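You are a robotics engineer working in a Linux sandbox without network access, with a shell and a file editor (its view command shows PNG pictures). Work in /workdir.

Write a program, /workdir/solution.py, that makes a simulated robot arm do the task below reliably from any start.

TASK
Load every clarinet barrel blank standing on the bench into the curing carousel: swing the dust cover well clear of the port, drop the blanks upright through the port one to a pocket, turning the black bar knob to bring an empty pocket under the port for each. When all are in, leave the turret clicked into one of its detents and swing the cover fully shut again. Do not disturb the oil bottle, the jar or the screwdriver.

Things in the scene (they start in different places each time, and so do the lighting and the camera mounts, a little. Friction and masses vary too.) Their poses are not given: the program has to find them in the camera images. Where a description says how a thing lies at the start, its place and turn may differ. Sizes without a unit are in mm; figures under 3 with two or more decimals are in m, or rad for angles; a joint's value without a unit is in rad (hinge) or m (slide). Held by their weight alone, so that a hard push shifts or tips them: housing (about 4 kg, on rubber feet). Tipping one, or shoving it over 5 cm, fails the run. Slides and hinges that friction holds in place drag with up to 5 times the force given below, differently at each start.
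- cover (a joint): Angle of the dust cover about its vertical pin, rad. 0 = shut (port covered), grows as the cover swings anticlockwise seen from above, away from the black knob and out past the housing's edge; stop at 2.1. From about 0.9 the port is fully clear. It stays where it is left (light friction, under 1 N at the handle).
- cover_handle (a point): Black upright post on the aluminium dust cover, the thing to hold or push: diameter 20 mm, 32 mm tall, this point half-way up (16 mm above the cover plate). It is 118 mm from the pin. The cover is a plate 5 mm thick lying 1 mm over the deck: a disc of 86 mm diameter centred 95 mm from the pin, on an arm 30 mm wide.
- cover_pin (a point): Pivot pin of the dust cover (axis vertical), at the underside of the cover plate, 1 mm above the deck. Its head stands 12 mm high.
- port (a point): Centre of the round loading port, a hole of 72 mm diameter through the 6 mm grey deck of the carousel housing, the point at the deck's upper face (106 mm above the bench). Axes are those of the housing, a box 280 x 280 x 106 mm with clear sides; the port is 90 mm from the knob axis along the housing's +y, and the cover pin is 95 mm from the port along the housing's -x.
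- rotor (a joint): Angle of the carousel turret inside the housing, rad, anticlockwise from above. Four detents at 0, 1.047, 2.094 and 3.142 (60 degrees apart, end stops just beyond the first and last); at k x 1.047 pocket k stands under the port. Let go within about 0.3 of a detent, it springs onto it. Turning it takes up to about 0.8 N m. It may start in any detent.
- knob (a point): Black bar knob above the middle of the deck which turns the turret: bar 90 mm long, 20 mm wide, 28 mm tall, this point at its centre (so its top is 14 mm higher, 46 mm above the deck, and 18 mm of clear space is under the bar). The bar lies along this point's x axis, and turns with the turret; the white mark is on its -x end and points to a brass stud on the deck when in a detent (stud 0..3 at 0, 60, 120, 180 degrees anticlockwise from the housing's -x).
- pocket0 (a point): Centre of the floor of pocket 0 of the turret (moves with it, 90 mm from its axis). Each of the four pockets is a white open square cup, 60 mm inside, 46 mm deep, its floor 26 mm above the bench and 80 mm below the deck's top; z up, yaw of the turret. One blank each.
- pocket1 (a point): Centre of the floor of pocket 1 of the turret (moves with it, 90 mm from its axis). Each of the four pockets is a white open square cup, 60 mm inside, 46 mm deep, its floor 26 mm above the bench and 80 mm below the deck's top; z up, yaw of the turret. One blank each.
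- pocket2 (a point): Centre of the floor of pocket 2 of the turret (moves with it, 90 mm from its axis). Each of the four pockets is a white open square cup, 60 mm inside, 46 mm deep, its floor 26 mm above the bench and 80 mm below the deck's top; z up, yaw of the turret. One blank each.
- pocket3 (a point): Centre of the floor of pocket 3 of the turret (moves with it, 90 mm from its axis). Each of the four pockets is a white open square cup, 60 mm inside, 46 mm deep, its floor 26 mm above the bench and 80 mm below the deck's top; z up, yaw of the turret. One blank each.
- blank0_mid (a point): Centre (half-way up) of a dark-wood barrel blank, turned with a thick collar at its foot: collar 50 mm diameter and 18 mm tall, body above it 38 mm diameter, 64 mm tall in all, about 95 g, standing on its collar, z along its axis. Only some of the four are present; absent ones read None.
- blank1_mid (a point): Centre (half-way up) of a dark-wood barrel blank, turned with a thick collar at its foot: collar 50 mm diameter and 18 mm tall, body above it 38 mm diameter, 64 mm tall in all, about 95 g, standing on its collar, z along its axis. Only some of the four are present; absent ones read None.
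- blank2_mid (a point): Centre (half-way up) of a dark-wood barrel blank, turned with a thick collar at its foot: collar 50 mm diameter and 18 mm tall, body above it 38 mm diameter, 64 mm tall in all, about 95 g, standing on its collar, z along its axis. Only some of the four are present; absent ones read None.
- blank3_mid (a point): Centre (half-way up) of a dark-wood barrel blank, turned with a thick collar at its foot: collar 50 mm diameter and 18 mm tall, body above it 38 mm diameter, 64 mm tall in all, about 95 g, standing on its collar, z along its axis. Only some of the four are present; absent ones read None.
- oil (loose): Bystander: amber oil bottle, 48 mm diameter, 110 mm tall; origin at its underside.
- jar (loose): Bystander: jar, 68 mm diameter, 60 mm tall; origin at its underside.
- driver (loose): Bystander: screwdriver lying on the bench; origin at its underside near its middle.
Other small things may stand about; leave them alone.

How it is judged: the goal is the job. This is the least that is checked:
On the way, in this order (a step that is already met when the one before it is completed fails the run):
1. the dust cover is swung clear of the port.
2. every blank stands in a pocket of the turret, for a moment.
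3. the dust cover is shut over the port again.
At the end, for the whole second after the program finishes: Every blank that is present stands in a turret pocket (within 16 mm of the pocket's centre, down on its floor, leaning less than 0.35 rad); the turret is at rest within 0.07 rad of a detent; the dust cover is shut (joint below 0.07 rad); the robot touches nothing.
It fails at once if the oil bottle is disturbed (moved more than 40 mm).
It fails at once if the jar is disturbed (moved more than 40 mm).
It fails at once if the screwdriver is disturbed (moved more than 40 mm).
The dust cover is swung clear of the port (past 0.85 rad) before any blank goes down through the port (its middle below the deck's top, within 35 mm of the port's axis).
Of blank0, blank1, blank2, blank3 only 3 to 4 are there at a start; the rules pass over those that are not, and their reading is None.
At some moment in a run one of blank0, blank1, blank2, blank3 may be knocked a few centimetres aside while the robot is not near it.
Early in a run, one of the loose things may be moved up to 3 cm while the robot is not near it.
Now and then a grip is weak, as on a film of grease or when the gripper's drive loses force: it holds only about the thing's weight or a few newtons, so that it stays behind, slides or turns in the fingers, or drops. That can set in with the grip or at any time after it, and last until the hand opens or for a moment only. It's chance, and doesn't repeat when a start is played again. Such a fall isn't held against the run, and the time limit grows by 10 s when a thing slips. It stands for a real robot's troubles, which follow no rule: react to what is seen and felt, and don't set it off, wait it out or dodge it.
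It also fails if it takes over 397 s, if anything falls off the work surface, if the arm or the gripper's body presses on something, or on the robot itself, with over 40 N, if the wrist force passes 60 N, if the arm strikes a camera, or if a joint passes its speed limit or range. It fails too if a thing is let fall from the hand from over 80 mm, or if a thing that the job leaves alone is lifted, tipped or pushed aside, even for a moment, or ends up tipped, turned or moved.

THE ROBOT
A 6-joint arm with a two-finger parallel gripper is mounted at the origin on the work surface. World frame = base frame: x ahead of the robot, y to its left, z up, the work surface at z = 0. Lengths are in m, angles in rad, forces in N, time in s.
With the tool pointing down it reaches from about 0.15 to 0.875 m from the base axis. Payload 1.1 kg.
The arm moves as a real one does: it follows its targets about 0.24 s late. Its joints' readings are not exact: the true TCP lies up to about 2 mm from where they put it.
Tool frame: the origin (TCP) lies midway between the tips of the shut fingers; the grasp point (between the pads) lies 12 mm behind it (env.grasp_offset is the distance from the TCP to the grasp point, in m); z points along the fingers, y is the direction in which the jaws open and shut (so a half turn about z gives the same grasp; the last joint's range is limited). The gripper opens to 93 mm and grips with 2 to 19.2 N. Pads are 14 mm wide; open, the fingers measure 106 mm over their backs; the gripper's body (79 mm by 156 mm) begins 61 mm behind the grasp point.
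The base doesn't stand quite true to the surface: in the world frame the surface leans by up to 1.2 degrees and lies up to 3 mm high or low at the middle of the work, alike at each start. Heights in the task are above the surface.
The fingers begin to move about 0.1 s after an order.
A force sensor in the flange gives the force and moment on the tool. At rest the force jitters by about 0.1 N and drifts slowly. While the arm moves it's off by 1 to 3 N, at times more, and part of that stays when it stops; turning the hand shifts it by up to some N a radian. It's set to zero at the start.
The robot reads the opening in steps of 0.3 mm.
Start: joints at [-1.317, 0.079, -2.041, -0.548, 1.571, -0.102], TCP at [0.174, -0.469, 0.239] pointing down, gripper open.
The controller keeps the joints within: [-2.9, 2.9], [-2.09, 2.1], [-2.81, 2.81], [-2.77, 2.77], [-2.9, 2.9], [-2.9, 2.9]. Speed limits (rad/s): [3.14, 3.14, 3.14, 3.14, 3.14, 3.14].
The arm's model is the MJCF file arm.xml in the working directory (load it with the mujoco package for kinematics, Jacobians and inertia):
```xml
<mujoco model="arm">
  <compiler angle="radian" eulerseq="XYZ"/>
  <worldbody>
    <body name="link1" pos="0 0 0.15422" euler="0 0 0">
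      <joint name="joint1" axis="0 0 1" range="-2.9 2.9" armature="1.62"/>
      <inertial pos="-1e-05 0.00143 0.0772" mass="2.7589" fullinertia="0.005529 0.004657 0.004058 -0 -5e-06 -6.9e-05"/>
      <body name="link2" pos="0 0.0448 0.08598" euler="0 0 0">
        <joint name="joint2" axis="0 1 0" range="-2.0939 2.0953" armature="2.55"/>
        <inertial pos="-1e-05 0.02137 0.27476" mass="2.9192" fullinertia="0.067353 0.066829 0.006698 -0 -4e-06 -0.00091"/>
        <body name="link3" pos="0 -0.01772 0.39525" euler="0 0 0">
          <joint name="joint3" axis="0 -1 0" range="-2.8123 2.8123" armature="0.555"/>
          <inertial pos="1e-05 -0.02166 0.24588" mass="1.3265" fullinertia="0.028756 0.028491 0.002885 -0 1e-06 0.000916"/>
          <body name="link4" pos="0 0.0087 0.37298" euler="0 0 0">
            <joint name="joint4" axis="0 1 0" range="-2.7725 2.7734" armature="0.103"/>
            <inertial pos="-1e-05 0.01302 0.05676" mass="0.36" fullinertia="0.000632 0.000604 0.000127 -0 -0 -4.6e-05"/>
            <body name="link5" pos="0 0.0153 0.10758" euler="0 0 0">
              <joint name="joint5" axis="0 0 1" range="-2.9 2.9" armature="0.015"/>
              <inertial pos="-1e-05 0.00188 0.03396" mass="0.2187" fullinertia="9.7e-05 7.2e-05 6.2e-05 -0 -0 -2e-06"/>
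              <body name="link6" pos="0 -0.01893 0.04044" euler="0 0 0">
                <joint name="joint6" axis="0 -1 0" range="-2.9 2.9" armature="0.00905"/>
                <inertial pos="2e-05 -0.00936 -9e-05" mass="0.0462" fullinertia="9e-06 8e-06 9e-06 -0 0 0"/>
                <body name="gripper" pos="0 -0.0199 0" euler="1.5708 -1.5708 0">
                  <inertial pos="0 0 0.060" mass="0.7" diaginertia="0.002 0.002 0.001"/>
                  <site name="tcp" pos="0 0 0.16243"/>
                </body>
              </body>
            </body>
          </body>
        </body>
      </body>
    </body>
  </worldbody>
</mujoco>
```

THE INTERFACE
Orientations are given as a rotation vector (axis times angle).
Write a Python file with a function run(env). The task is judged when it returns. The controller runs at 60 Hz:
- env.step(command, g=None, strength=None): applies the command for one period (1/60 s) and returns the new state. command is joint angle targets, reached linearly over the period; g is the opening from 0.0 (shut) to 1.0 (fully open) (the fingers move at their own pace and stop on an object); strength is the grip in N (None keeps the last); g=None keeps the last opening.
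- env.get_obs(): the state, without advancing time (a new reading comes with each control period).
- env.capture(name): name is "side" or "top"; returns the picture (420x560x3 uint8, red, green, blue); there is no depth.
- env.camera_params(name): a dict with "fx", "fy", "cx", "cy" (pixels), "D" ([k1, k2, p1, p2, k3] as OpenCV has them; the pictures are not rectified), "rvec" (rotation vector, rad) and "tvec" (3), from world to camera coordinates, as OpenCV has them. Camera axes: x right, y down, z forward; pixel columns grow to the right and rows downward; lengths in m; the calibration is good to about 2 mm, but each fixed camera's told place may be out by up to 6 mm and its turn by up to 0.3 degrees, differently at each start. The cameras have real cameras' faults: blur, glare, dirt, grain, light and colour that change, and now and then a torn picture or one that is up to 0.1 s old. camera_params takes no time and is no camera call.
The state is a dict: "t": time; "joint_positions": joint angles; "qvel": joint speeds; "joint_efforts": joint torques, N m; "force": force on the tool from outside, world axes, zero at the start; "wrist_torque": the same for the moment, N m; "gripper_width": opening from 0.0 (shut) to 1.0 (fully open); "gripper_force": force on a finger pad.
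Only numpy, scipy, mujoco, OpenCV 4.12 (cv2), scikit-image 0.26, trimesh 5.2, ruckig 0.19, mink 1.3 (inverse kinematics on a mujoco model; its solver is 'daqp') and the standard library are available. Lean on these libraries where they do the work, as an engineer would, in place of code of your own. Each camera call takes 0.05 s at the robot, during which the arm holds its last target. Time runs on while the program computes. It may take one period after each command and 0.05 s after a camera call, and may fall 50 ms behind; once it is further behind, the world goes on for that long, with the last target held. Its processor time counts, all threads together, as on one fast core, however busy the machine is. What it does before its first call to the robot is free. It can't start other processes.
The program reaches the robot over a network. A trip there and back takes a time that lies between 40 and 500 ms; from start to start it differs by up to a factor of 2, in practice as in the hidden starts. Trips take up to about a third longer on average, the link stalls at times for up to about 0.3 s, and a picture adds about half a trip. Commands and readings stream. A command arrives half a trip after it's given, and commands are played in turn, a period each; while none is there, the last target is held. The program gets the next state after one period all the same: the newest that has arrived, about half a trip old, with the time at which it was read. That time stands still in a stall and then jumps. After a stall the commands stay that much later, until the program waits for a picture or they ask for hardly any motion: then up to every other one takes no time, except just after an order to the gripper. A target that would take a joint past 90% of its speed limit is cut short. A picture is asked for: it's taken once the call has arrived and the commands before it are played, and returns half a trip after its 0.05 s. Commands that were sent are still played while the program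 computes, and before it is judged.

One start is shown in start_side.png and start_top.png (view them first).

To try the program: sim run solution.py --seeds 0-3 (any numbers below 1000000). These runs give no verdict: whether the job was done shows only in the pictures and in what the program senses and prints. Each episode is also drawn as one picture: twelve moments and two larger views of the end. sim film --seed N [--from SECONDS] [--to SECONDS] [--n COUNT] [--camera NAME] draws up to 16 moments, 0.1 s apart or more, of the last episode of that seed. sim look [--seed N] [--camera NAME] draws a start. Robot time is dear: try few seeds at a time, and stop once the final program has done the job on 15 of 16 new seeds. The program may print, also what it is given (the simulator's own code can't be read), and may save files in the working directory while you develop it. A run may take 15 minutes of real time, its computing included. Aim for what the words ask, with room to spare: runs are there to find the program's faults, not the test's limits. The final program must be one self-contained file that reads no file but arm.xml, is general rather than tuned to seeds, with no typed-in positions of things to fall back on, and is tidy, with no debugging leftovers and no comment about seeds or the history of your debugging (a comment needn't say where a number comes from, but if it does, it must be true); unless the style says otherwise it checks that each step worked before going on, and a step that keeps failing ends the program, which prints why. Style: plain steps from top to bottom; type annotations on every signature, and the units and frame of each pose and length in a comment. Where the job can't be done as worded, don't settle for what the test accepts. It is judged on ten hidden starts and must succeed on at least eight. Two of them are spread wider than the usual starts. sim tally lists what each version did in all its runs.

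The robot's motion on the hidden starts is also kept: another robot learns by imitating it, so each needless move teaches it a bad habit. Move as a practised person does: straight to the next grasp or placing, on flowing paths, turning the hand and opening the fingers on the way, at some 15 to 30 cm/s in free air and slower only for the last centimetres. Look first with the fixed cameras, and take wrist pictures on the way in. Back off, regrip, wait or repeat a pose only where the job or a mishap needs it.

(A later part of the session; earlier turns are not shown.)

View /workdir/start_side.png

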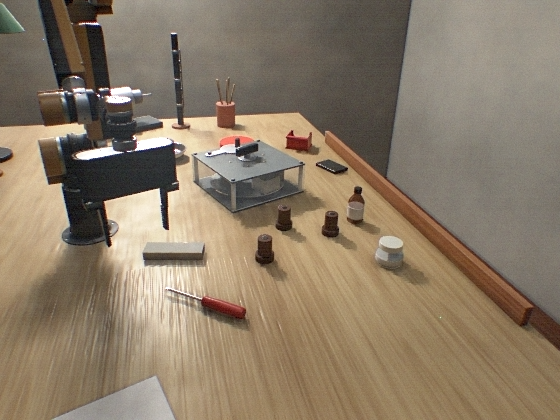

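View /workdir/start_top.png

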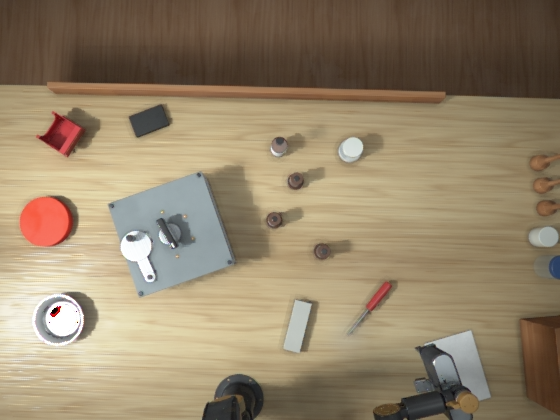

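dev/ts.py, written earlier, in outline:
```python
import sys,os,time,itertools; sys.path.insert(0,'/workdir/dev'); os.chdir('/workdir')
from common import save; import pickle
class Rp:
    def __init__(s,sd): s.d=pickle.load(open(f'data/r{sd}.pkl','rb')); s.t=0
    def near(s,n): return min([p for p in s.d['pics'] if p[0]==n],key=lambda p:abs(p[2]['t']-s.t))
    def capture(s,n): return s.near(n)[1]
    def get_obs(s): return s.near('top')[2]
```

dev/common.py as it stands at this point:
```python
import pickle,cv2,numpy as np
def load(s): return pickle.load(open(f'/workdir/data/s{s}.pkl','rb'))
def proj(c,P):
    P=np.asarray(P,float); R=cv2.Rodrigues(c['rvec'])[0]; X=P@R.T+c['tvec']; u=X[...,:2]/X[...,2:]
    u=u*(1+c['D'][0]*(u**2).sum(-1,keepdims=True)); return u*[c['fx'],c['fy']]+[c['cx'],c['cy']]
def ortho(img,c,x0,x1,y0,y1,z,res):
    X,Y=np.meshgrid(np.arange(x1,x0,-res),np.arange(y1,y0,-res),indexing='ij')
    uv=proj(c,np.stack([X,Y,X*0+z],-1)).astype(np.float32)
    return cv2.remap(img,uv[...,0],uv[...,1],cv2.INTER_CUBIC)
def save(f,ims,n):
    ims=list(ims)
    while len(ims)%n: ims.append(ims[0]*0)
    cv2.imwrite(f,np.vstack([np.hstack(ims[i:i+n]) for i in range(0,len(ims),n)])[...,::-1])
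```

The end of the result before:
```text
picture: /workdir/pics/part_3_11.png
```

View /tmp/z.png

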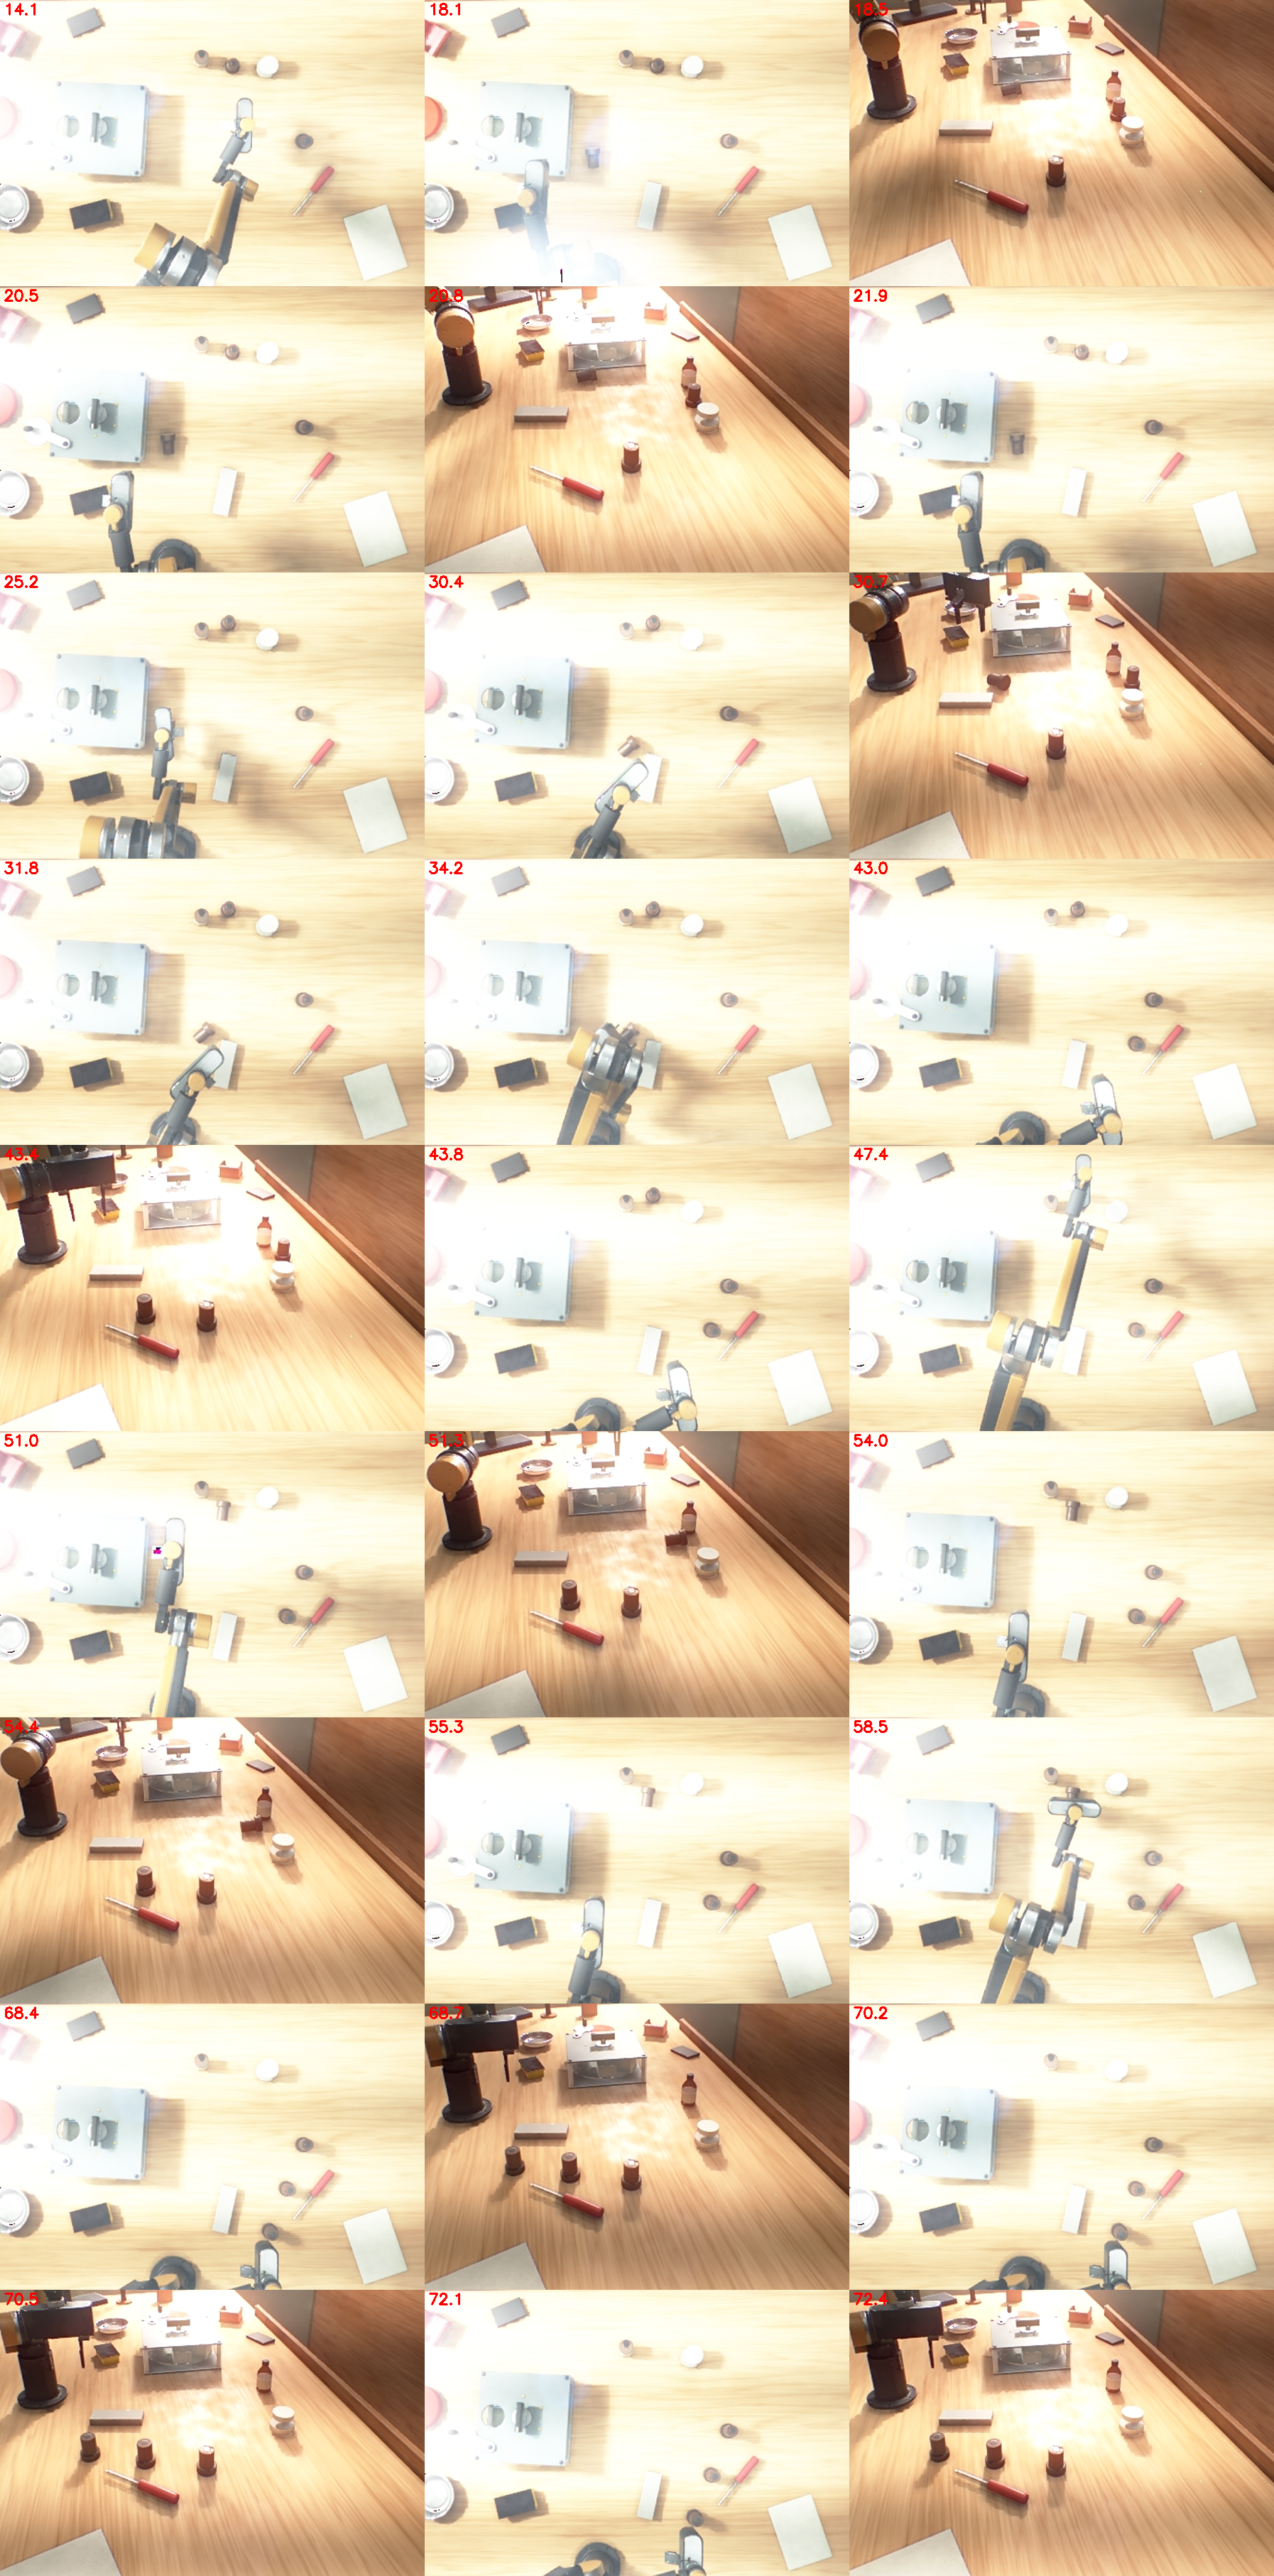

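```bash
cd /workdir/dev; cat > tl.py <<'E'
from ts import *
import ts,glob,re
S={}
for f in sorted(glob.glob('data/r*.pkl')):
    sd=re.findall(r'r(\d+)',f)[0]; e=Rp(sd); arm=Arm(e); rows=[]
    for p in e.d['pics']:
        if p[0]!='top': continue
        e.t=p[2]['t']; arm.state=p[2]; tcp,ax=arm.measure()
        if ax[2,2]>-.99 or (e.t>2 and tcp[2]>.16) or any(np.linalg.norm(tcp-r[1])<.003 and abs(ax[0,0]-r[2][0,0])<.05 for r in rows): continue
        rows.append((Picture(e,'top'),tcp,ax,arm.skeleton()[0]))
    S[sd]=rows
for h,hs,r in[(.161,.0565,.019),(.157,.0565,.019),(.165,.0565,.019),(.168,.0565,.019),(.165,.056,.019),(.165,.057,.019),(.161,.056,.019),(.161,.0555,.019)]:
    ts.LID_HEIGHT,ts.LID_HALF_SPAN,ts.LID_RADIUS=h,hs,r; nll=0; first=[]; loo=[]; sc=[]
    for sd,rows in S.items():
        he=HandEye(rows[0][0].eye)
        for top,tcp,ax,w in rows:
            er,s=find_lid(top,tcp,ax,w); lid=tcp-h*ax[:,2]; sc.append(s)
            if s<.3: continue
            if len(he.points)==1: first.append(er-he.error_at(lid))
            elif he.points: loo.append(er-he.error_at(lid))
            he.points.append(lid); he.errors.append(er)
        K=he.covariance(he.points,he.points)+.0007**2*np.eye(2*len(he.points)); y=np.hstack(he.errors); nll+=y@np.linalg.solve(K,y)
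    print(h,hs,r,'chi2 %.0f'%nll,'n',2*len(sc),'score %.3f'%np.mean(sc),'first',(np.mean(first,0)*1e3).round(1),(np.std(first,0)*1e3).round(1),'later',(np.mean(loo,0)*1e3).round(1),(np.std(loo,0)*1e3).round(1))
E
python tl.py
```

```text
0.161 0.0565 0.019 chi2 88 n 168 score 0.705 first [ 2.9 -0.8] [1.9 2.1] later [-0.1  0. ] [0.6 0.6]
0.157 0.0565 0.019 chi2 103 n 168 score 0.710 first [4.  1.8] [1.8 2. ] later [-0.1 -0. ] [0.6 0.6]
0.165 0.0565 0.019 chi2 105 n 168 score 0.694 first [ 1.8 -3.3] [2.  2.1] later [-0.1  0. ] [0.7 0.6]
0.168 0.0565 0.019 chi2 142 n 168 score 0.683 first [ 1.  -5.3] [2.1 2.1] later [-0.1  0.1] [0.9 0.6]
0.165 0.056 0.019 chi2 88 n 168 score 0.711 first [ 1.4 -3.3] [2. 2.] later [-0.1 -0. ] [0.6 0.6]
0.165 0.057 0.019 chi2 143 n 168 score 0.670 first [ 2.1 -3.3] [2.  2.2] later [-0.1  0.1] [1.  0.7]
0.161 0.056 0.019 chi2 80 n 168 score 0.714 first [ 2.6 -0.8] [1.8 2.1] later [-0.1 -0. ] [0.6 0.6]
0.161 0.0555 0.019 chi2 81 n 168 score 0.714 first [ 2.2 -0.8] [2. 2.] later [-0.2 -0.1] [0.5 0.6]
```

```bash
cd /workdir/dev; cat > tt.py <<'E'
from common import *
import glob
out=[];n=0
for f in sorted(glob.glob('../data/r*.pkl'))+sorted(glob.glob('../data/s*.pkl')):
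    d=pickle.load(open(f,'rb'))
    for c in('top','side'):
        P=[p[1] for p in d['pics'] if p[0]==c] if 'pics' in d else d['img'][c]
        if len(P)<2: continue
        G=[cv2.Sobel(cv2.GaussianBlur(np.log(p.astype(np.float32).mean(2)+12),(0,0),1),-1,1,0) for p in P]; ref=np.median(G,0).astype(np.float32) if len(P)>2 else G[0]
        for i,g in enumerate(G):
            n+=1; sh=[]
            for r in range(100,400,12):
                m=cv2.matchTemplate(g[r:r+12],ref[r:r+12,30:-30],cv2.TM_CCORR_NORMED)[0]; sh.append((m.argmax()-30) if m.max()>m[30]+.15 and m.max()>.45 else 0)
            if np.count_nonzero(sh)>=2: out.append((f,c,i,sh,P[i]))
print(n,len(out))
for o in out[:12]: print(o[:3],[int(x) for x in o[3]])
if out: save('/tmp/z.png',[o[4] for o in out[:6]],3)
E
python tt.py
```

```text
347 4
('../data/r4.pkl', 'side', 1) [0, 0, 0, 0, 0, 0, 0, 0, 0, 0, 0, 0, 0, 0, 2, 2, 2, 0, 0, 0, 0, 0, 0, 0, 0]
('../data/r8.pkl', 'top', 1) [0, 0, 0, 0, 0, 0, 0, 0, 0, 0, 0, 0, 0, 0, 0, 0, 6, 0, 0, 0, 0, 0, 0, 0, -20]
('../data/r8.pkl', 'top', 4) [0, 0, 0, 0, 0, 0, 0, 0, 0, 0, 0, 0, 0, 0, -5, -5, -4, 0, 0, 0, 0, -3, -2, 0, 0]
('../data/r8.pkl', 'top', 5) [0, 0, 0, 0, 0, 0, 0, 0, 0, 0, 0, 0, 0, 0, -3, -4, -3, 0, 0, 0, 0, -2, -2, 0, 0]
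```

Create /workdir/solution.py:
```python
"""Load the clarinet barrel blanks into the curing carousel.

Units are m, rad, s and N. Frames:
  world    the robot's base frame.
  bench    the world frame, leaned and lowered so that the work surface is z = 0.
  housing  origin on the bench under the knob's axis, z up, +y towards the port.
  tool     origin at the TCP, z along the fingers, y along the jaws' travel.
A placement is (x, y, yaw) of a thing in the bench frame. A waypoint is (x, y, z, yaw, tilt,
opening) of the TCP in the bench frame: yaw is the heading of the tool's y axis, tilt the turn
about that axis away from pointing down, opening the gap between the pads. "Seen" positions are
bench positions according to the top camera's told mounting; HandEye turns them into the
positions at which the arm finds them.
"""
import copy
import itertools
from collections.abc import Callable
from dataclasses import dataclass
from functools import partial
from operator import itemgetter
from typing import Any

import cv2
import mink
import mujoco
import numpy as np
from scipy.interpolate import BSpline
from scipy.ndimage import gaussian_filter1d
from scipy.spatial.transform import Rotation

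Array = np.ndarray
X, Y, Z, YAW, TILT, OPENING = range(6)  # columns of a waypoint

# The bench frame in the world frame (rad, m), measured by touching the surface.
BENCH_AXES = Rotation.from_rotvec([0.0007, -0.018, 0.0]).as_matrix()
BENCH_ORIGIN = np.array([0.0, 0.0, -0.0118])

# The carousel (m, housing frame; angles in rad).
DECK_HALF, DECK_TOP, SCREW_SPACING = 0.140, 0.106, 0.260
PORT, PIN = np.array([0.0, 0.090]), np.array([-0.095, 0.090])
POCKET_FLOOR, POCKET_RIM = 0.026, 0.072
DISC_ARM, DISC_RADIUS, COVER_TOP, PIN_TOP = 0.095, 0.043, 0.112, 0.119
HANDLE_ARM, HANDLE_RADIUS, HANDLE_TOP = 0.118, 0.010, 0.144
BAR_HALF_LENGTH, BAR_HALF_WIDTH, BAR_BOTTOM, BAR_TOP = 0.045, 0.010, 0.124, 0.152
DETENTS = np.arange(4) * np.pi / 3

# Turned things as stacked sections: (lower z, its radius, upper z, its radius), m from the foot.
BLANK_HEIGHT, BODY_RADIUS, COLLAR_RADIUS, COLLAR_HEIGHT = 0.064, 0.019, 0.025, 0.018
BLANK_SECTIONS = ((0.0, COLLAR_RADIUS, COLLAR_HEIGHT, COLLAR_RADIUS),
                  (COLLAR_HEIGHT, BODY_RADIUS, BLANK_HEIGHT, BODY_RADIUS))
BOTTLE_SECTIONS = ((0.0, 0.024, 0.070, 0.024), (0.070, 0.024, 0.092, 0.010),
                   (0.092, 0.011, 0.110, 0.011))
JAR_SECTIONS = ((0.0, 0.034, 0.040, 0.034), (0.040, 0.030, 0.060, 0.030))
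GRIP_HEIGHT = 0.042  # m along a blank's axis from its foot to where it is held
LYING_SLOPE = 0.13  # rad by which a toppled blank's axis falls from its collar to its top

# The hand (m, tool frame). The lid is the light plate on the back of the gripper's body.
FULL_OPENING, PAD_HALF_WIDTH = 0.093, 0.007
LID_HEIGHT, LID_RADIUS, LID_HALF_SPAN = 0.160, 0.019, 0.0557

PERIOD = 1 / 60  # s
SETTLE = 0.25  # s by which the arm lags its targets
CRUISE, NEAR, CREEP = 0.30, 0.09, 0.03  # m/s: in free air, close to things, into a touch
ACCELERATION = 0.9  # m/s^2
TURN_LENGTH = 0.16  # m of path that one rad of the hand's turn counts as

COVER_OPEN, COVER_SHUT = 1.25, -0.01  # rad; the second presses lightly on the stop
ON_DETENT = 0.045  # rad within which the turret counts as standing in a detent
ATTEMPTS = 4


class Failure(Exception):
    """A step that cannot be completed."""


# ---------------------------------------------------------------------------------- geometry

def heading(angle: Array | float) -> Array:
    """Unit vector (x, y) at an angle (rad) from the x axis."""
    return np.array([np.cos(angle), np.sin(angle)])


def bearing(vector: Array) -> float:
    """Angle (rad) of a vector's (x, y) from the x axis."""
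    return float(np.arctan2(vector[Y], vector[X]))


def unwrapped(angle: float, near: float) -> float:
    """The same direction as an angle, within half a turn of another (rad)."""
    return near + (angle - near + np.pi) % (2 * np.pi) - np.pi


def ring(centre: Array | tuple[float, ...], radius: float, count: int) -> Array:
    """Points (m) on a level circle round a centre (x, y, z), in the centre's frame."""
    angles = np.arange(count) * 2 * np.pi / count
    return centre + radius * np.c_[np.cos(angles), np.sin(angles), np.zeros(count)]


def lattice(*axes: Array | tuple[float, ...]) -> Array:
    """Every combination of the values along the axes, one to a row."""
    return np.stack(np.meshgrid(*axes, indexing="ij"), -1).reshape(-1, len(axes)).astype(float)


def placed(points: Array, placements: Array) -> Array:
    """Points (n x 3, m, own frame) at each of k placements: k x n x 3, in the outer frame."""
    x, y, yaw = np.atleast_2d(placements).T[:, :, None]
    cos, sin = np.cos(yaw), np.sin(yaw)
    return np.stack([x + cos * points[:, X] - sin * points[:, Y],
                     y + sin * points[:, X] + cos * points[:, Y],
                     np.zeros_like(x) + points[:, Z]], -1)


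def on_housing(housing: Array, point: Array) -> Array:
    """Bench (x, y) of a point (x, y) of the housing frame, m."""
    return placed(np.r_[point, 0][None], housing)[0, 0, :2]


def beyond_deck(housing: Array, points: Array) -> Array:
    """How far (m) bench points lie outside the housing's walls; negative over the deck."""
    axes = np.c_[heading(housing[2]), heading(housing[2] + np.pi / 2)]
    return np.abs((points[..., :2] - housing[:2]) @ axes).max(-1) - DECK_HALF


def turned(sections: tuple[tuple[float, ...], ...]) -> Array:
    """A solid (section x point x 3, m) for a turned thing with its foot at the origin."""
    return np.array([np.vstack([ring((0, 0, low), below, 24), ring((0, 0, high), above, 24)])
                     for low, below, high, above in sections])


BLANK, BOTTLE, JAR = turned(BLANK_SECTIONS), turned(BOTTLE_SECTIONS), turned(JAR_SECTIONS)


@dataclass(eq=False)
class Blank:
    """A blank that is not in a pocket yet."""

    place: Array  # seen (x, y, z), m, bench frame: the point of bench or deck under its grip
    toppled: float | None = None  # if it lies: the heading from its collar to its top, rad

    def solid(self) -> Array:
        """Its sections' points in the bench frame, m."""
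        if self.toppled is None:
            return BLANK + self.place
        turn = Rotation.from_euler("ZY", [self.toppled, np.pi / 2 + LYING_SLOPE]).as_matrix()
        points = (BLANK - [0, 0, GRIP_HEIGHT]) @ turn.T
        return points + self.place - [0, 0, points[..., Z].min()]


# ---------------------------------------------------------------------------------- pictures

def agreement(steps: Array, softness: float) -> Array:
    """Mean over the last axis of brightness steps, each counting at most 1 however strong."""
    return (steps / np.hypot(steps, softness)).mean(-1)


class Picture:
    """A picture in log brightness, with its camera's told place in the bench frame."""

    def __init__(self, env: Any, name: str) -> None:
        self.colour = cv2.GaussianBlur(np.log(env.capture(name) + np.float32(12)), (0, 0), 0.6)
        self.grey = cv2.transform(self.colour, np.full((1, 3), 1 / 3))
        self.redness = cv2.transform(self.colour, np.array([[1.0, -1.0, 0.0]]))
        # Mixes in which even a glinting blank is darker than the yellow bench, or the grey deck.
        self.on_bench = cv2.transform(self.colour, np.array([[0.15, 1.25, -0.6]]))
        self.on_deck = cv2.transform(self.colour, np.array([[-0.8, 1.2, 0.6]]))
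        camera = env.camera_params(name)
        to_camera = Rotation.from_rotvec(camera["rvec"]).as_matrix()
        self.axes = to_camera @ BENCH_AXES
        self.eye = -self.axes.T @ (to_camera @ BENCH_ORIGIN + camera["tvec"])  # m, bench frame
        self.focal = np.array([camera["fx"], camera["fy"]])  # px
        self.centre = np.array([camera["cx"], camera["cy"]])  # px
        self.distortion = np.asarray(camera["D"], float)

    def project(self, points: Array) -> Array:
        """Pixels of bench points (m)."""
        rays = (points - self.eye) @ self.axes.T
        flat = rays[..., :2] / rays[..., 2:]
        square = flat[..., :1] ** 2 + flat[..., 1:] ** 2
        k1, k2, _, _, k3 = self.distortion
        return flat * (1 + square * (k1 + square * (k2 + square * k3))) * self.focal + self.centre

    def locate(self, pixels: Array, height: float) -> Array:
        """Bench (x, y), m, of pixels (n x 2) that show things at a height (m) over the bench."""
        if len(pixels) == 0:
            return np.zeros((0, 2))
        flat = ((pixels - self.centre) / self.focal)[:, None]
        flat = cv2.undistortPoints(flat, np.eye(3), self.distortion)[:, 0]
        rays = np.c_[flat, np.ones(len(flat))] @ self.axes
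        return (self.eye + rays * (height - self.eye[Z]) / rays[:, Z:])[:, :2]

    def sample(self, layer: Array, pixels: Array) -> Array:
        """Values of a layer at k x n pixels."""
        return cv2.remap(layer, pixels.astype(np.float32), None, cv2.INTER_CUBIC,
                         borderMode=cv2.BORDER_REPLICATE)

    def at(self, layer: Array, points: Array) -> Array:
        """Values of a layer at k x n bench points (m)."""
        return self.sample(layer, self.project(points))

    def contrast(self, light: Array, dark: Array, softness: float = 0.2) -> Array:
        """For k rows of n pairs of bench points (m), how well the first are lighter: -1..1."""
        return agreement(self.at(self.grey, light) - self.at(self.grey, dark), softness)

    def boundary(self, inner: Array, outer: Array, softness: float) -> Array:
        """For k rows of n pairs of bench points (m), how well their colours differ: 0..1."""
        steps = self.at(self.colour, inner) - self.at(self.colour, outer)
        return agreement(np.linalg.norm(steps, axis=-1), softness)

    def layer_for(self, height: float) -> Array:
        """The layer in which to look for a blank that rests at a height (m) over the bench."""
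        return self.on_deck if height > 0 else self.on_bench

    def hides(self, links: Array, points: Array, radius: float) -> Array:
        """Which bench points are seen within a radius of bench points of the arm (all m)."""
        shadows = self.locate(self.project(links), points[:, Z].mean())
        return np.linalg.norm(points[:, None, :2] - shadows, axis=-1).min(1) < radius


def climb(score: Callable[[Array], Array], start: Array, step: Array | float) -> tuple[Array, float]:
    """The nearest peak of a score that rates many rows of parameters at once, and its height."""
    pattern = lattice(*[(0, -1, 1)] * len(start)) * step
    best, halvings = start, 0
    while halvings < 4:
        scores = score(best + pattern)
        if scores.max() > scores[0] + 1e-6:
            best = best + pattern[scores.argmax()]
        else:
            pattern, halvings = pattern / 2, halvings + 1
    return best, float(scores[0])


def peaks(response: Array, spacing: int, threshold: float) -> Array:
    """Pixels (n x 2) of a response's local maxima over a threshold, the highest first."""
    highest = cv2.dilate(response, np.ones((spacing, spacing)))
    rows, columns = np.nonzero((response == highest) & (response > threshold))
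    return np.c_[columns, rows][np.argsort(-response[rows, columns])].astype(float)


def distinct(rated: list[tuple[float, Array]], spacing: float) -> list[tuple[float, Array]]:
    """Scored bench points, the best first, without those within a spacing (m) of a better one."""
    kept: list[tuple[float, Array]] = []
    for score, point in sorted(rated, key=itemgetter(0), reverse=True):
        if all(np.linalg.norm(point - other) > spacing for _, other in kept):
            kept.append((score, point))
    return kept


def outline(picture: Picture, solid: Array) -> tuple[Array, Array]:
    """Pixels along the silhouette of convex sections (m, bench frame), and the outward normals."""
    hulls = [cv2.convexHull(picture.project(part).astype(np.float32))[:, 0] for part in solid]
    rows = []
    for hull in hulls:
        loop = np.vstack([hull, hull[:1]])
        lengths = np.r_[0, np.cumsum(np.linalg.norm(np.diff(loop, axis=0), axis=1))]
        stations = np.arange(0, lengths[-1], 1.2)
        edge = np.column_stack([np.interp(stations, lengths, axis) for axis in loop.T])
        along = np.roll(edge, -1, 0) - np.roll(edge, 1, 0)
        normals = along[:, ::-1] * [1, -1] / np.linalg.norm(along, axis=1, keepdims=True)
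        free = [all(cv2.pointPolygonTest(other, tuple(pixel), False) < 0
                    for other in hulls if other is not hull) for pixel in edge + 0.5 * normals]
        rows.append(np.c_[edge, normals][free])
    return np.vstack(rows)[:, :2], np.vstack(rows)[:, 2:]


def match(picture: Picture, layer: Array, solid: Array, span: int) -> tuple[float, Array]:
    """Slide a solid's silhouette by about `span` px onto a shape that is dark in a layer.

    Returns how well the outline agrees, up to 1, and the shift (x, y, 0; m, bench frame).
    """
    edge, normals = outline(picture, solid)

    def score(shifts: Array) -> Array:
        pixels = edge + shifts[:, None]
        return agreement(picture.sample(layer, pixels + normals)
                         - picture.sample(layer, pixels - normals), 0.15)

    shifts = lattice(*[np.arange(-span, span + 1)] * 2)
    shift, quality = climb(score, shifts[score(shifts).argmax()], 0.5)
    middle = solid.mean((0, 1))
    moved = picture.locate(picture.project(middle[None]) + shift, middle[Z])[0]
    return quality, np.r_[moved - middle[:2], 0]


def candidates(top: Picture, layer: Array, solid: Array, threshold: float) -> Array:
    """Seen (x, y), m, within the arm's reach, of dark shapes like a solid at the origin."""
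    smooth = cv2.GaussianBlur(layer, (0, 0), 1.0)
    slopes = [cv2.Sobel(smooth, -1, *order, scale=0.25) for order in ((1, 0), (0, 1))]
    steepness = np.sqrt(slopes[0] ** 2 + slopes[1] ** 2 + 0.08 ** 2)
    anchor = np.r_[top.eye[:2], solid[..., Z].mean()]
    edge, normals = outline(top, solid + anchor * [1, 1, 0])
    cells = np.rint(edge - top.project(anchor)).astype(int) + 25
    response = np.zeros_like(smooth)
    for slope, weights in zip(slopes, normals.T):
        kernel = np.zeros((51, 51), np.float32)
        np.add.at(kernel, (cells[:, 1], cells[:, 0]), weights / len(edge))
        response += cv2.filter2D(slope / steepness, -1, kernel)
    spots = top.locate(peaks(response, 9, threshold), anchor[Z])
    distance = np.linalg.norm(spots, axis=1)
    return spots[(distance > 0.17) & (distance < 0.9) & (spots[:, X] > 0.05)]


# ----------------------------------------------------------------------- finding the carousel

def housing_score(top: Picture, placements: Array) -> Array:
    """How well the deck's edges, its corner screws and the cover's pin fit placements, up to 2."""
    corners = (-SCREW_SPACING / 2, SCREW_SPACING / 2)
    heads = [*lattice(corners, corners, (DECK_TOP + 0.002,)), (*PIN, PIN_TOP)]
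    on, around = (placed(np.vstack([ring(head, radius, 8) for head in heads]), placements)
                  for radius in (0.002, 0.008))
    sides = lattice((0,), (0,), np.arange(4) * np.pi / 2)
    borders = (placed(lattice(np.linspace(-0.11, 0.11, 12), (half,), (DECK_TOP,)), sides)
               for half in (DECK_HALF - 0.003, DECK_HALF + 0.003))
    inner, outer = (placed(border.reshape(-1, 3), placements) for border in borders)
    return top.contrast(around, on) + top.boundary(inner, outer, 0.2)


def fit_housing(top: Picture, guess: Array) -> tuple[Array, float]:
    """The housing's seen placement near a guess, and its score."""
    return climb(partial(housing_score, top), guess, np.array([0.002, 0.002, 0.01]))


def find_housing(top: Picture) -> tuple[Array, float]:
    """The housing's seen placement and its score, from pairs of dark dots a deck's side apart."""
    dots = cv2.GaussianBlur(top.grey, (0, 0), 2.6) - cv2.GaussianBlur(top.grey, (0, 0), 1.2)
    spots = top.locate(peaks(dots, 5, 0.006), DECK_TOP)
    spots = spots[(np.linalg.norm(spots, axis=1) < 1.0) & (spots[:, X] > 0.1)][:400]
    spans = spots[:, None] - spots[None]
    first, second = np.nonzero(np.abs(np.linalg.norm(spans, axis=-1) - SCREW_SPACING) < 0.005)
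    if len(first) == 0:
        return np.zeros(3), 0.0
    sides = spans[first, second]
    guesses = np.c_[(spots[first] + spots[second] + sides[:, ::-1] * [-1, 1]) / 2,
                    np.arctan2(sides[:, Y], sides[:, X])]
    guesses = guesses[np.argsort(-housing_score(top, guesses))[:6]]
    guesses = np.vstack([guesses + [0, 0, quarter * np.pi / 2] for quarter in range(4)])
    housing, score = fit_housing(top, guesses[housing_score(top, guesses).argmax()])
    return np.r_[housing[:2], unwrapped(housing[2], 0.0)], score


def read_knob(top: Picture, housing: Array) -> tuple[float, float]:
    """The turret's angle (rad), and how well the dark bar and its white mark fit, up to 2."""
    angles = np.arange(-0.3, 3.45, 0.02)
    placements = housing + lattice((0,), (0,), angles)
    along = np.r_[-0.040:-0.019:0.005, 0.020:0.041:0.005]
    bar, beside = (placed(lattice(along, (-half, half), (BAR_TOP - 0.002,)), placements)
                   for half in (BAR_HALF_WIDTH - 0.003, BAR_HALF_WIDTH + 0.004))
    mark, plain = (placed(lattice(end * np.linspace(0.027, 0.039, 4), (0,), (BAR_TOP,)), placements)
                   for end in (-1, 1))
    scores = top.contrast(beside, bar) + top.contrast(mark, plain, 0.5)

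    # The silhouette, free to shift, gives the angle more exactly than a bar on the fitted axis.
    box = lattice((-BAR_HALF_LENGTH, BAR_HALF_LENGTH), (-BAR_HALF_WIDTH, BAR_HALF_WIDTH),
                  (BAR_BOTTOM, BAR_TOP))
    fine = angles[scores.argmax()] + np.linspace(-0.15, 0.15, 13)
    fits = np.array([match(top, top.grey, placed(box, housing + [0, 0, angle]), 1)[0]
                     for angle in fine])
    weights = np.clip(fits - (0.6 * fits.max() + 0.4 * fits.min()), 1e-9, None)
    return float(np.average(fine, weights=weights)), float(scores.max())


def read_cover(top: Picture, housing: Array, expected: float) -> tuple[float, float]:
    """The cover's angle (rad), leaning to an expected one, and how well it fits, up to 3."""
    angles = np.arange(-0.03, 2.15, 0.005)
    placements = np.r_[on_housing(housing, PIN), housing[2]] + lattice((0,), (0,), angles)
    handle, around = (placed(ring((HANDLE_ARM, 0, HANDLE_TOP - 0.008), radius, 12), placements)
                      for radius in (0.005, 0.018))
    disc, past_disc = (placed(ring((DISC_ARM, 0, COVER_TOP), DISC_RADIUS + margin, 36), placements)
                       for margin in (-0.003, 0.003))
    stem, past_stem = (placed(lattice(np.linspace(0.01, 0.05, 6), (-half, half), (COVER_TOP,)),
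                              placements) for half in (0.012, 0.018))
    scores = (top.contrast(around, handle) + top.boundary(disc, past_disc, 0.3)
              + top.boundary(stem, past_stem, 0.3))
    best = np.argmax(scores + 0.4 * (np.abs(angles - expected) < 0.3))
    return float(angles[best]), float(scores[best])


def pocket_is_filled(top: Picture, housing: Array) -> bool:
    """Whether the port shows the red-brown top, with its bore, of a blank seated below it."""
    middle = np.r_[on_housing(housing, PORT), POCKET_FLOOR + BLANK_HEIGHT]
    tops = (middle + lattice(*[np.linspace(-0.007, 0.007, 9)] * 2, (0,)))[:, None]
    bore, face = (top.at(top.redness, tops + ring((0, 0, 0), radius, 12))
                  for radius in (0.003, 0.013))
    deck = np.median(top.at(top.redness, ring((*housing[:2], DECK_TOP), 0.11, 24)[None]))
    return (agreement(face - bore, 0.05) + agreement(face - deck - 0.06, 0.05)).max() > 1.25


# ----------------------------------------------------------------------- finding loose things

def resting_places(top: Picture, housing: Array, solid: Array, threshold: float,
                   height: float) -> list[Array]:
    """Seen places (x, y, z; m) of dark shapes like a solid, at the height of bench or deck."""
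    spots = candidates(top, top.layer_for(height), solid + [0, 0, height], threshold)
    outside = beyond_deck(housing, spots)
    on_deck = (outside < 0) & (np.linalg.norm(spots - on_housing(housing, PORT), axis=1) > 0.03)
    return [np.r_[spot, height] for spot in spots[on_deck if height > 0 else outside > 0.01]]


def fit_standing(top: Picture, guess: Array) -> tuple[float, Array]:
    """Score (outline and bore, up to 1.5) and seen foot (m) of an upright blank near a guess."""
    score, shift = match(top, top.layer_for(guess[Z]), BLANK + guess, 2)
    bore, face = (top.at(top.on_bench, ring(guess + shift + [0, 0, BLANK_HEIGHT], radius, 12)[None])
                  for radius in (0.004, 0.012))
    return score + 0.5 * float(agreement(face - bore, 0.15)[0]), guess + shift


def find_standing(top: Picture, housing: Array, height: float) -> list[tuple[float, Array]]:
    """Scores and seen feet (m) of what looks from above like an upright blank, the best first."""
    places = resting_places(top, housing, BLANK, 0.22, height)[:18]
    return [fit for fit in distinct([fit_standing(top, place) for place in places], 0.04)
            if fit[0] > 0.55]


def fit_toppled(top: Picture, guess: Array, headings: Array, span: int) -> Blank:
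    """The toppled blank that fits best within `span` px of a seen place (m), of headings (rad)."""
    fits = [(*match(top, top.layer_for(guess[Z]), Blank(guess, angle).solid(), span), angle)
            for angle in headings]
    _, shift, angle = max(fits, key=itemgetter(0))
    return Blank(guess + shift, float(angle))


def bottle_score(side: Picture, foot: Array) -> float:
    """How much the side camera sees a bottle at a foot (m, bench frame): outline and pale label."""
    score, shift = match(side, side.grey, BOTTLE + foot, 4)
    facing = np.r_[heading(bearing(side.eye - foot)), 0]
    axis = foot + shift + lattice((0,), (0,), np.linspace(0, 0.025, 5))
    label, neck = axis + 0.024 * facing + [0, 0, 0.025], axis + 0.012 * facing + [0, 0, 0.080]
    return score + 0.3 * float(side.contrast(label[None], neck[None], 0.3)[0])


def find_blanks(top: Picture, side: Picture, housing: Array, threshold: float) -> list[Blank]:
    """The blanks that both cameras see standing on the bench, the surest first."""
    rated = []
    for from_above, foot in find_standing(top, housing, 0.0):
        from_aside = match(side, side.grey, BLANK + foot, 4)[0]
        if from_above + from_aside > threshold and bottle_score(side, foot) < from_aside + 0.2:
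            rated.append((from_above + from_aside, foot))
    return [Blank(foot) for _, foot in distinct(rated, 0.04)]


def find_bystanders(top: Picture, side: Picture, housing: Array,
                    blanks: list[Blank]) -> list[Array]:
    """What looks like the bottle or the jar, as upright cylinders (seen x, y, radius, top; m)."""
    def free(spots: Array) -> list[Array]:
        return [np.r_[spot, 0] for spot in spots if beyond_deck(housing, spot) > 0.02
                and all(np.linalg.norm(spot - blank.place[:2]) > 0.04 for blank in blanks)]

    caps = free(candidates(top, top.grey, BOTTLE[2:], 0.3))[:25]
    found = [np.r_[foot[:2], 0.024, 0.110] for foot in caps if bottle_score(side, foot) > 0.68]
    lack_of_blue = -top.colour[..., 2]
    for foot in free(candidates(top, lack_of_blue, JAR[1:], 0.35))[:4]:
        score, shift = match(top, lack_of_blue, JAR[1:] + foot, 2)
        if score > 0.55:
            found.append(np.r_[(foot + shift)[:2], 0.034, 0.060])
    return found


def painted_out(top: Picture, blanks: list[Blank]) -> Picture:
    """A copy of a top picture that shows bare bench in place of the blanks."""
    bare = copy.copy(top)
    bare.on_bench = top.on_bench.copy()
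    for blank in blanks:
        border = top.project(ring(blank.place + [0, 0, BLANK_HEIGHT / 2], 0.04, 24))
        shade = float(np.median(top.sample(top.on_bench, border[None])))
        cv2.fillConvexPoly(bare.on_bench, border.astype(np.int32), shade)
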